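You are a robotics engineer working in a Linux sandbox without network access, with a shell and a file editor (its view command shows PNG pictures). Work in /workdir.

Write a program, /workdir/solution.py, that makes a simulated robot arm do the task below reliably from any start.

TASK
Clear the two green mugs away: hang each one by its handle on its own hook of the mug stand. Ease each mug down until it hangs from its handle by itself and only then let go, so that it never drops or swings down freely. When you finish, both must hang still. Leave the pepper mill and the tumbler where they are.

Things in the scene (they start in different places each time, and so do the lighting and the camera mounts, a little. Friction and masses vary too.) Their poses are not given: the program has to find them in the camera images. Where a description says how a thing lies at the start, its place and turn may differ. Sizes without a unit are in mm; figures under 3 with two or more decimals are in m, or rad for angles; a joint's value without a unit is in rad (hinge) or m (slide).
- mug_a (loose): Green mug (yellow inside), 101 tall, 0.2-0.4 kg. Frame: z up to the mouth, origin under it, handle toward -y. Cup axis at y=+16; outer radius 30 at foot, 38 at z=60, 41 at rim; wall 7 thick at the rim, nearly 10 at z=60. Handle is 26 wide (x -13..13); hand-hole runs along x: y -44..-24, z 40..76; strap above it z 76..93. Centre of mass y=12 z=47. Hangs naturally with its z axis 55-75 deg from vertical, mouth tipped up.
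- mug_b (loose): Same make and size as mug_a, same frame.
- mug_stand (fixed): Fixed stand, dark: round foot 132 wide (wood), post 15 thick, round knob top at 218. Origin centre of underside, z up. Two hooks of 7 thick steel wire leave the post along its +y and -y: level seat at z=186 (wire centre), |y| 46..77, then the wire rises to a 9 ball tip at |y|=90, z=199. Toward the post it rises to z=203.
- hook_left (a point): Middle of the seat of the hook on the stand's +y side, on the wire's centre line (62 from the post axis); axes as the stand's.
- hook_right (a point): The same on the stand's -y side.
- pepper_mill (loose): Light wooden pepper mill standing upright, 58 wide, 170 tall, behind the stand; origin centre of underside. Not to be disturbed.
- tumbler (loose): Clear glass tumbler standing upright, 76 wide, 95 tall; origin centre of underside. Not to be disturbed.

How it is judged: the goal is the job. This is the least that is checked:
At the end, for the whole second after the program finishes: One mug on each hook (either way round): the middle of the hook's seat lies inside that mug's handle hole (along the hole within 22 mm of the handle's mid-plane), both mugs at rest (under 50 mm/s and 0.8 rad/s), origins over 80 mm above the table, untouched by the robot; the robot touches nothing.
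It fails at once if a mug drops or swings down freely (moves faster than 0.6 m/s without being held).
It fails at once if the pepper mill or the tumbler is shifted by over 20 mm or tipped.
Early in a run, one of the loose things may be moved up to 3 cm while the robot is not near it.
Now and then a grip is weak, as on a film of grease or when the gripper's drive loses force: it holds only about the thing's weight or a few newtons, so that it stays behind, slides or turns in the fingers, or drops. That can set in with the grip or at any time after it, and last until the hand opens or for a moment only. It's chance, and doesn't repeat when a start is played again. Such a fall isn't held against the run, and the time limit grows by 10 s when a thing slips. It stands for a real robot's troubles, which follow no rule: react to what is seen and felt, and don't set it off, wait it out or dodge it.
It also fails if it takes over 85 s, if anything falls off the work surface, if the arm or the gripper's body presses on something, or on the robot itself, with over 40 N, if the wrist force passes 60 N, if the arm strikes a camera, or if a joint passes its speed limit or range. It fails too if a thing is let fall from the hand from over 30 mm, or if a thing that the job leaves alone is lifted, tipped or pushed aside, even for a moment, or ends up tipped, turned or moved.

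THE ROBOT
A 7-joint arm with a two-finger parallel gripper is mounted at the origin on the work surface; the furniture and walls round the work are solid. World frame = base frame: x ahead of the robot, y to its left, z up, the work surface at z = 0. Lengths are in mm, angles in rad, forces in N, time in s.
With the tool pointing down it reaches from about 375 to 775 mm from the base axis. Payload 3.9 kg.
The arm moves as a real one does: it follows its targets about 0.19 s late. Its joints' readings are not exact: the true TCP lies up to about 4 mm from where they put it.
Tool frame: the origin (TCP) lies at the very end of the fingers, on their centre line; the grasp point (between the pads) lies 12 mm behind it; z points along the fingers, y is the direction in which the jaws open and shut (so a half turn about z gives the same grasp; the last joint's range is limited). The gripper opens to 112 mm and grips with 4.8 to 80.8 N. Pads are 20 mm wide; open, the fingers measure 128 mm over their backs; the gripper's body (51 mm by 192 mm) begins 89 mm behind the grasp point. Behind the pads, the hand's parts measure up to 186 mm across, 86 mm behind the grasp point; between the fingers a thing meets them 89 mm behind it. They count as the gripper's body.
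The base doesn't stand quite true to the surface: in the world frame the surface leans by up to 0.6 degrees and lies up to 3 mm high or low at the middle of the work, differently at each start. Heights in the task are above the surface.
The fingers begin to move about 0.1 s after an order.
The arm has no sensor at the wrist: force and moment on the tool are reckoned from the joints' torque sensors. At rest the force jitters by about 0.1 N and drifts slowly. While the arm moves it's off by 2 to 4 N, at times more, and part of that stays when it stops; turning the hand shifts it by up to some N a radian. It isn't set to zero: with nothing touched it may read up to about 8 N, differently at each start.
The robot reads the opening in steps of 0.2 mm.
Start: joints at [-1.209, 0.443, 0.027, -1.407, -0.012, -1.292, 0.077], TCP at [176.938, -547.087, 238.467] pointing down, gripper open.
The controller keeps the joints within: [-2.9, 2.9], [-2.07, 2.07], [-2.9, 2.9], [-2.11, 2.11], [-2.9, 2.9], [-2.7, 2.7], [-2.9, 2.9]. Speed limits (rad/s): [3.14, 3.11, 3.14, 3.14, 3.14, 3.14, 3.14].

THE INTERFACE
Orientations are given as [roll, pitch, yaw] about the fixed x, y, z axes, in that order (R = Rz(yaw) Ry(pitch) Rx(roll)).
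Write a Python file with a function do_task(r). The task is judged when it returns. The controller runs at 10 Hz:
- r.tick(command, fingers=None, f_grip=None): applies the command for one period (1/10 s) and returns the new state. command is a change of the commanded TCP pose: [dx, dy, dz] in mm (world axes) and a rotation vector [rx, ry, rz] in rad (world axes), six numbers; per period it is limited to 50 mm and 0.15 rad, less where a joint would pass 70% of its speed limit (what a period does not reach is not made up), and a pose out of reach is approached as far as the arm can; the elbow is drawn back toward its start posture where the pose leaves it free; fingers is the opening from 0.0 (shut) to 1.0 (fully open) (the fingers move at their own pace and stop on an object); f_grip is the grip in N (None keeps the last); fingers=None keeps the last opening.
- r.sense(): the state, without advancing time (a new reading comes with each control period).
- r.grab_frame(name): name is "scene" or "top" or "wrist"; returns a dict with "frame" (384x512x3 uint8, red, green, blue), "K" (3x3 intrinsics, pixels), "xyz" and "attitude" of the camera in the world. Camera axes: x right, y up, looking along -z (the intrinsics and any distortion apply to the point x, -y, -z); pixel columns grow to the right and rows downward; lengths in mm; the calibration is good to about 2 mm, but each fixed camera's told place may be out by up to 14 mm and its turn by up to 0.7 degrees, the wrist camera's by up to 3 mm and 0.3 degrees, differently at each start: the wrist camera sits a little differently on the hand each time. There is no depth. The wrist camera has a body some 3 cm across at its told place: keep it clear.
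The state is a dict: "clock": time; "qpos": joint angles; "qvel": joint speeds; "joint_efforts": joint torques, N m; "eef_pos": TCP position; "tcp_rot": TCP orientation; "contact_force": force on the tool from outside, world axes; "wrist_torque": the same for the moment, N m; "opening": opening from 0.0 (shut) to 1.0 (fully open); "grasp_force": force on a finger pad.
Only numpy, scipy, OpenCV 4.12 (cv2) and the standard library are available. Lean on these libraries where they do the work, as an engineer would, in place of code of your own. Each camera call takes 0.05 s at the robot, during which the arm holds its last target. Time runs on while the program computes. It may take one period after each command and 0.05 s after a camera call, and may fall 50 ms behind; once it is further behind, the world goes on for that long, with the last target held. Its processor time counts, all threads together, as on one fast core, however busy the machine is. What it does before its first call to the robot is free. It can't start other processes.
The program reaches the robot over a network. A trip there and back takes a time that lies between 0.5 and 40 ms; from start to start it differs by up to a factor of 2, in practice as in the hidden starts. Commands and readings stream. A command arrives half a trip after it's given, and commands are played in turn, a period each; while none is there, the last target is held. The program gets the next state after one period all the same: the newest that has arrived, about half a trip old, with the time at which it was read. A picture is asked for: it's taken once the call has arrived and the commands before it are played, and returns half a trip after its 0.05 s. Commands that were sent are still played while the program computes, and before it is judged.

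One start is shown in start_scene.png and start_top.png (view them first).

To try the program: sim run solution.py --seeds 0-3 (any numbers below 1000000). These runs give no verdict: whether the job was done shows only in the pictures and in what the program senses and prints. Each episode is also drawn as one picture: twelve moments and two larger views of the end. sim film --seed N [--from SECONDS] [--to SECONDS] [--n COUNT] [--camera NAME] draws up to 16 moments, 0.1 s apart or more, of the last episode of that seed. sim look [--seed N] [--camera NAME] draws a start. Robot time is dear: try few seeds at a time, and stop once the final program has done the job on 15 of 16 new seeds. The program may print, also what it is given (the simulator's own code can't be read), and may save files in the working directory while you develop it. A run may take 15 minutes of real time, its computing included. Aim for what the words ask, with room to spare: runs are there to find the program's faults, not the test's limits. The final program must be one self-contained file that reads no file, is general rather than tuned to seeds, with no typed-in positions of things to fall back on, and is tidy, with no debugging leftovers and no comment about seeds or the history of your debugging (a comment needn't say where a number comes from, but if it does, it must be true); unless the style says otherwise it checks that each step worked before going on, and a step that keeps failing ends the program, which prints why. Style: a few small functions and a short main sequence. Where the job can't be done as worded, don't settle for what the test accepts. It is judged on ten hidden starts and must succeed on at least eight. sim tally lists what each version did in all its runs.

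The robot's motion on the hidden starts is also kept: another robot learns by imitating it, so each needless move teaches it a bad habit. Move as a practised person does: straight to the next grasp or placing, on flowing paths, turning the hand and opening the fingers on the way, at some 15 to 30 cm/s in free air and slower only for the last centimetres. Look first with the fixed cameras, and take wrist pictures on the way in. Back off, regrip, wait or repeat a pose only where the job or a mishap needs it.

View /workdir/start_scene.png

View /workdir/start_top.png

```bash
cd /workdir; ls -la; sim --help; sim run --help; sim look --help; sim film --help; nproc; python3 -V; python3 -c "import matplotlib; print(matplotlib.__version__)"; pip list 2>/dev/null
```

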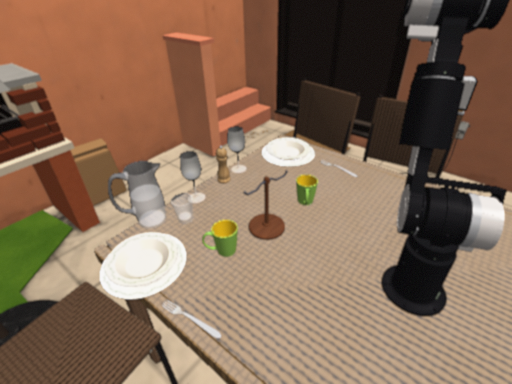

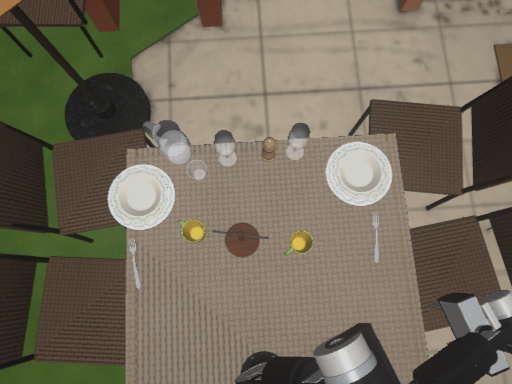

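```text
total 540
drwxr-xr-x  3 agent agent   4096 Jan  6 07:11 .
drwxr-xr-x 23 root  root    4096 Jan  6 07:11 ..
drwxr-xr-x  2 agent agent   4096 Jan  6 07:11 pics
-rw-r--r--  1 agent agent 284713 Jan  1  1970 start_scene.png
-rw-r--r--  1 agent agent 251713 Jan  1  1970 start_top.png
usage: sim [-h] {run,look,film,tally} ...

positional arguments:
  {run,look,film,tally}

options:
  -h, --help            show this help message and exit
usage: sim run [-h] [--seeds SEEDS] [--film] program

positional arguments:
  program

options:
  -h, --help     show this help message and exit
  --seeds SEEDS
  --film
usage: sim look [-h] [--seed SEED] [--camera CAMERA]

options:
  -h, --help       show this help message and exit
  --seed SEED
  --camera CAMERA
usage: sim film [-h] [--seed SEED] [--from START] [--to STOP] [--n N]
                [--camera CAMERA]

options:
  -h, --help       show this help message and exit
  --seed SEED
  --from START
  --to STOP
  --n N
  --camera CAMERA
4
Python 3.13.15
Traceback (most recent call last):
  File "<string>", line 1, in <module>
    import matplotlib; print(matplotlib.__version__)
    ^^^^^^^^^^^^^^^^^
ModuleNotFoundError: No module named 'matplotlib'
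```

```bash
cd /workdir; mkdir -p data; cat > probe.py <<'EOF'
import numpy as np, pickle, time, os
def do_task(r):
    s=r.sense(); print(s)
    d={'s':s}
    for n in ('scene','top','wrist'):
        f=r.grab_frame(n); d[n]=f
        print(n,{k:v for k,v in f.items() if k!='frame'})
    i=0
    while os.path.exists(f'/workdir/data/p{i}.pkl'): i+=1
    pickle.dump(d,open(f'/workdir/data/p{i}.pkl','wb'))
EOF
time sim run probe.py --seeds 0-1; ls pics data; sim tally
```

```bash
cd /workdir; for s in 2 3 4 5 6 7; do sim look --seed $s --camera top; done; ls pics
```

```text
seed 0: ran (1.47 s)
  peaks (forces smoothed over 0.04 s; joint_speed as a share of its limit): {'wrist_N': 0.02, 'joint_speed': 0.0}
  printed:
    {'clock': 0.0, 'qpos': array([-1.20911598,  0.44351306,  0.02752092, -1.4080201 , -0.01209971,
           -1.29165066,  0.0770357 ]), 'qvel': array([-0.00326752, -0.00153263, -0.00256099, -0.00090302,  0.00184488,
            0.00585974,  0.00078776]), 'joint_efforts': array([ -1.44676023, -34.10370139,  -2.72017096,  14.2488976 ,
            -1.39937703,   0.26027596,   0.08898851]), 'eef_pos': array([ 176.88840975, -546.71859122,  237.83783163]), 'tcp_rot': array([-3.14152094e+00,  1.43407110e-03, -1.25794147e+00]), 'contact_force': array([ 1.84273916,  1.50369579, -2.38868166]), 'wrist_torque': array([ 0.25117226, -0.20139092,  0.06626445]), 'grasp_force': 0.0, 'opening': 1.0000089206066012}
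    scene {'K': array([[310.89982147,   0.        , 255.57046096],
           [  0.        , 310.89982147, 184.26057745],
           [  0.        ,   0.        ,   1.        ]]), 'xyz': array([-24.3286836 , 682.83437453, 774.4058332 ]), 'attitude': array([ 0.95325573,  0.02580765, -2.45161249])}
    top {'K': array([[370.65602308,   0.        , 254.16230657],
           [  0.        , 370.65602308, 198.34979766],
           [  0.        ,   0.        ,   1.        ]]), 'xyz': array([ 368.5026312 ,   19.15732439, 1426.663467  ]), 'attitude': array([ 0.18578801,  0.00381564, -1.57390047])}
    wrist {'K': array([[361.12758401,   0.        , 257.95987087],
           [  0.        , 361.12758401, 190.68885816],
           [  0.        ,   0.        ,   1.        ]]), 'xyz': array([ 187.7860711 , -622.46722701,  428.83430113]), 'attitude': array([-2.45392820e-01,  7.27227561e-04, -2.82796487e+00])}
seed 1: ran (1.47 s)
  peaks (forces smoothed over 0.04 s; joint_speed as a share of its limit): {'wrist_N': 0.14, 'joint_speed': 0.0}
  printed:
    {'clock': 0.0, 'qpos': array([-1.20910503,  0.44353297,  0.02748154, -1.40803524, -0.01209709,
           -1.29158807,  0.07699042]), 'qvel': array([-0.00277541, -0.00013411,  0.00371461,  0.00229149,  0.00189326,
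            0.00314797,  0.00152985]), 'joint_efforts': array([ 9.62562289e-01, -4.17101036e+01, -9.99138591e-01,  1.74200424e+01,
           -4.78224221e-01, -3.64529465e-01, -1.14839767e-02]), 'eef_pos': array([ 176.87971649, -546.73344146,  237.82239748]), 'tcp_rot': array([-3.14153251e+00,  1.40601594e-03, -1.25792139e+00]), 'contact_force': array([-0.3391367 , -2.88661806, -0.65515998]), 'wrist_torque': array([-0.01660051,  0.00164179, -0.02797948]), 'grasp_force': 0.0, 'opening': 1.0000089206066012}
    scene {'K': array([[310.89982147,   0.        , 255.57046096],
           [  0.        , 310.89982147, 184.26057745],
           [  0.        ,   0.        ,   1.        ]]), 'xyz': array([  1.50320951, 708.27413436, 767.31135954]), 'attitude': array([ 9.55978699e-01,  1.18577947e-03, -2.40275824e+00])}
    top {'K': array([[370.65602308,   0.        , 254.16230657],
           [  0.        , 370.65602308, 198.34979766],
           [  0.        ,   0.        ,   1.        ]]), 'xyz': array([ 369.84386256,   20.20117111, 1414.83364331]), 'attitude': array([ 1.53897618e-01,  9.16704285e-04, -1.58958900e+00])}
    wrist {'K': array([[361.12758401,   0.        , 257.95987087],
           [  0.        , 361.12758401, 190.68885816],
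           [  0.        ,   0.        ,   1.        ]]), 'xyz': array([ 187.7741536 , -622.47243044,  428.84021365]), 'attitude': array([-2.45382112e-01,  7.20925101e-04, -2.82798253e+00])}
2 run
data:
p0.pkl
p1.pkl

pics:
version 1, probe.py: 2 runs, on seeds 0-1; peak wrist force 0 N, highest fall 0 mm, largest shift of a thing to be left alone 1 mm
The program as it stands hasn't run.

real	0m6.086s
user	0m0.041s
sys	0m0.007s
```

```text
picture: /workdir/pics/look_1.png
picture: /workdir/pics/look_2.png
picture: /workdir/pics/look_3.png
picture: /workdir/pics/look_4.png
picture: /workdir/pics/look_5.png
picture: /workdir/pics/look_6.png
look_1.png
look_2.png
look_3.png
look_4.png
look_5.png
look_6.png
```

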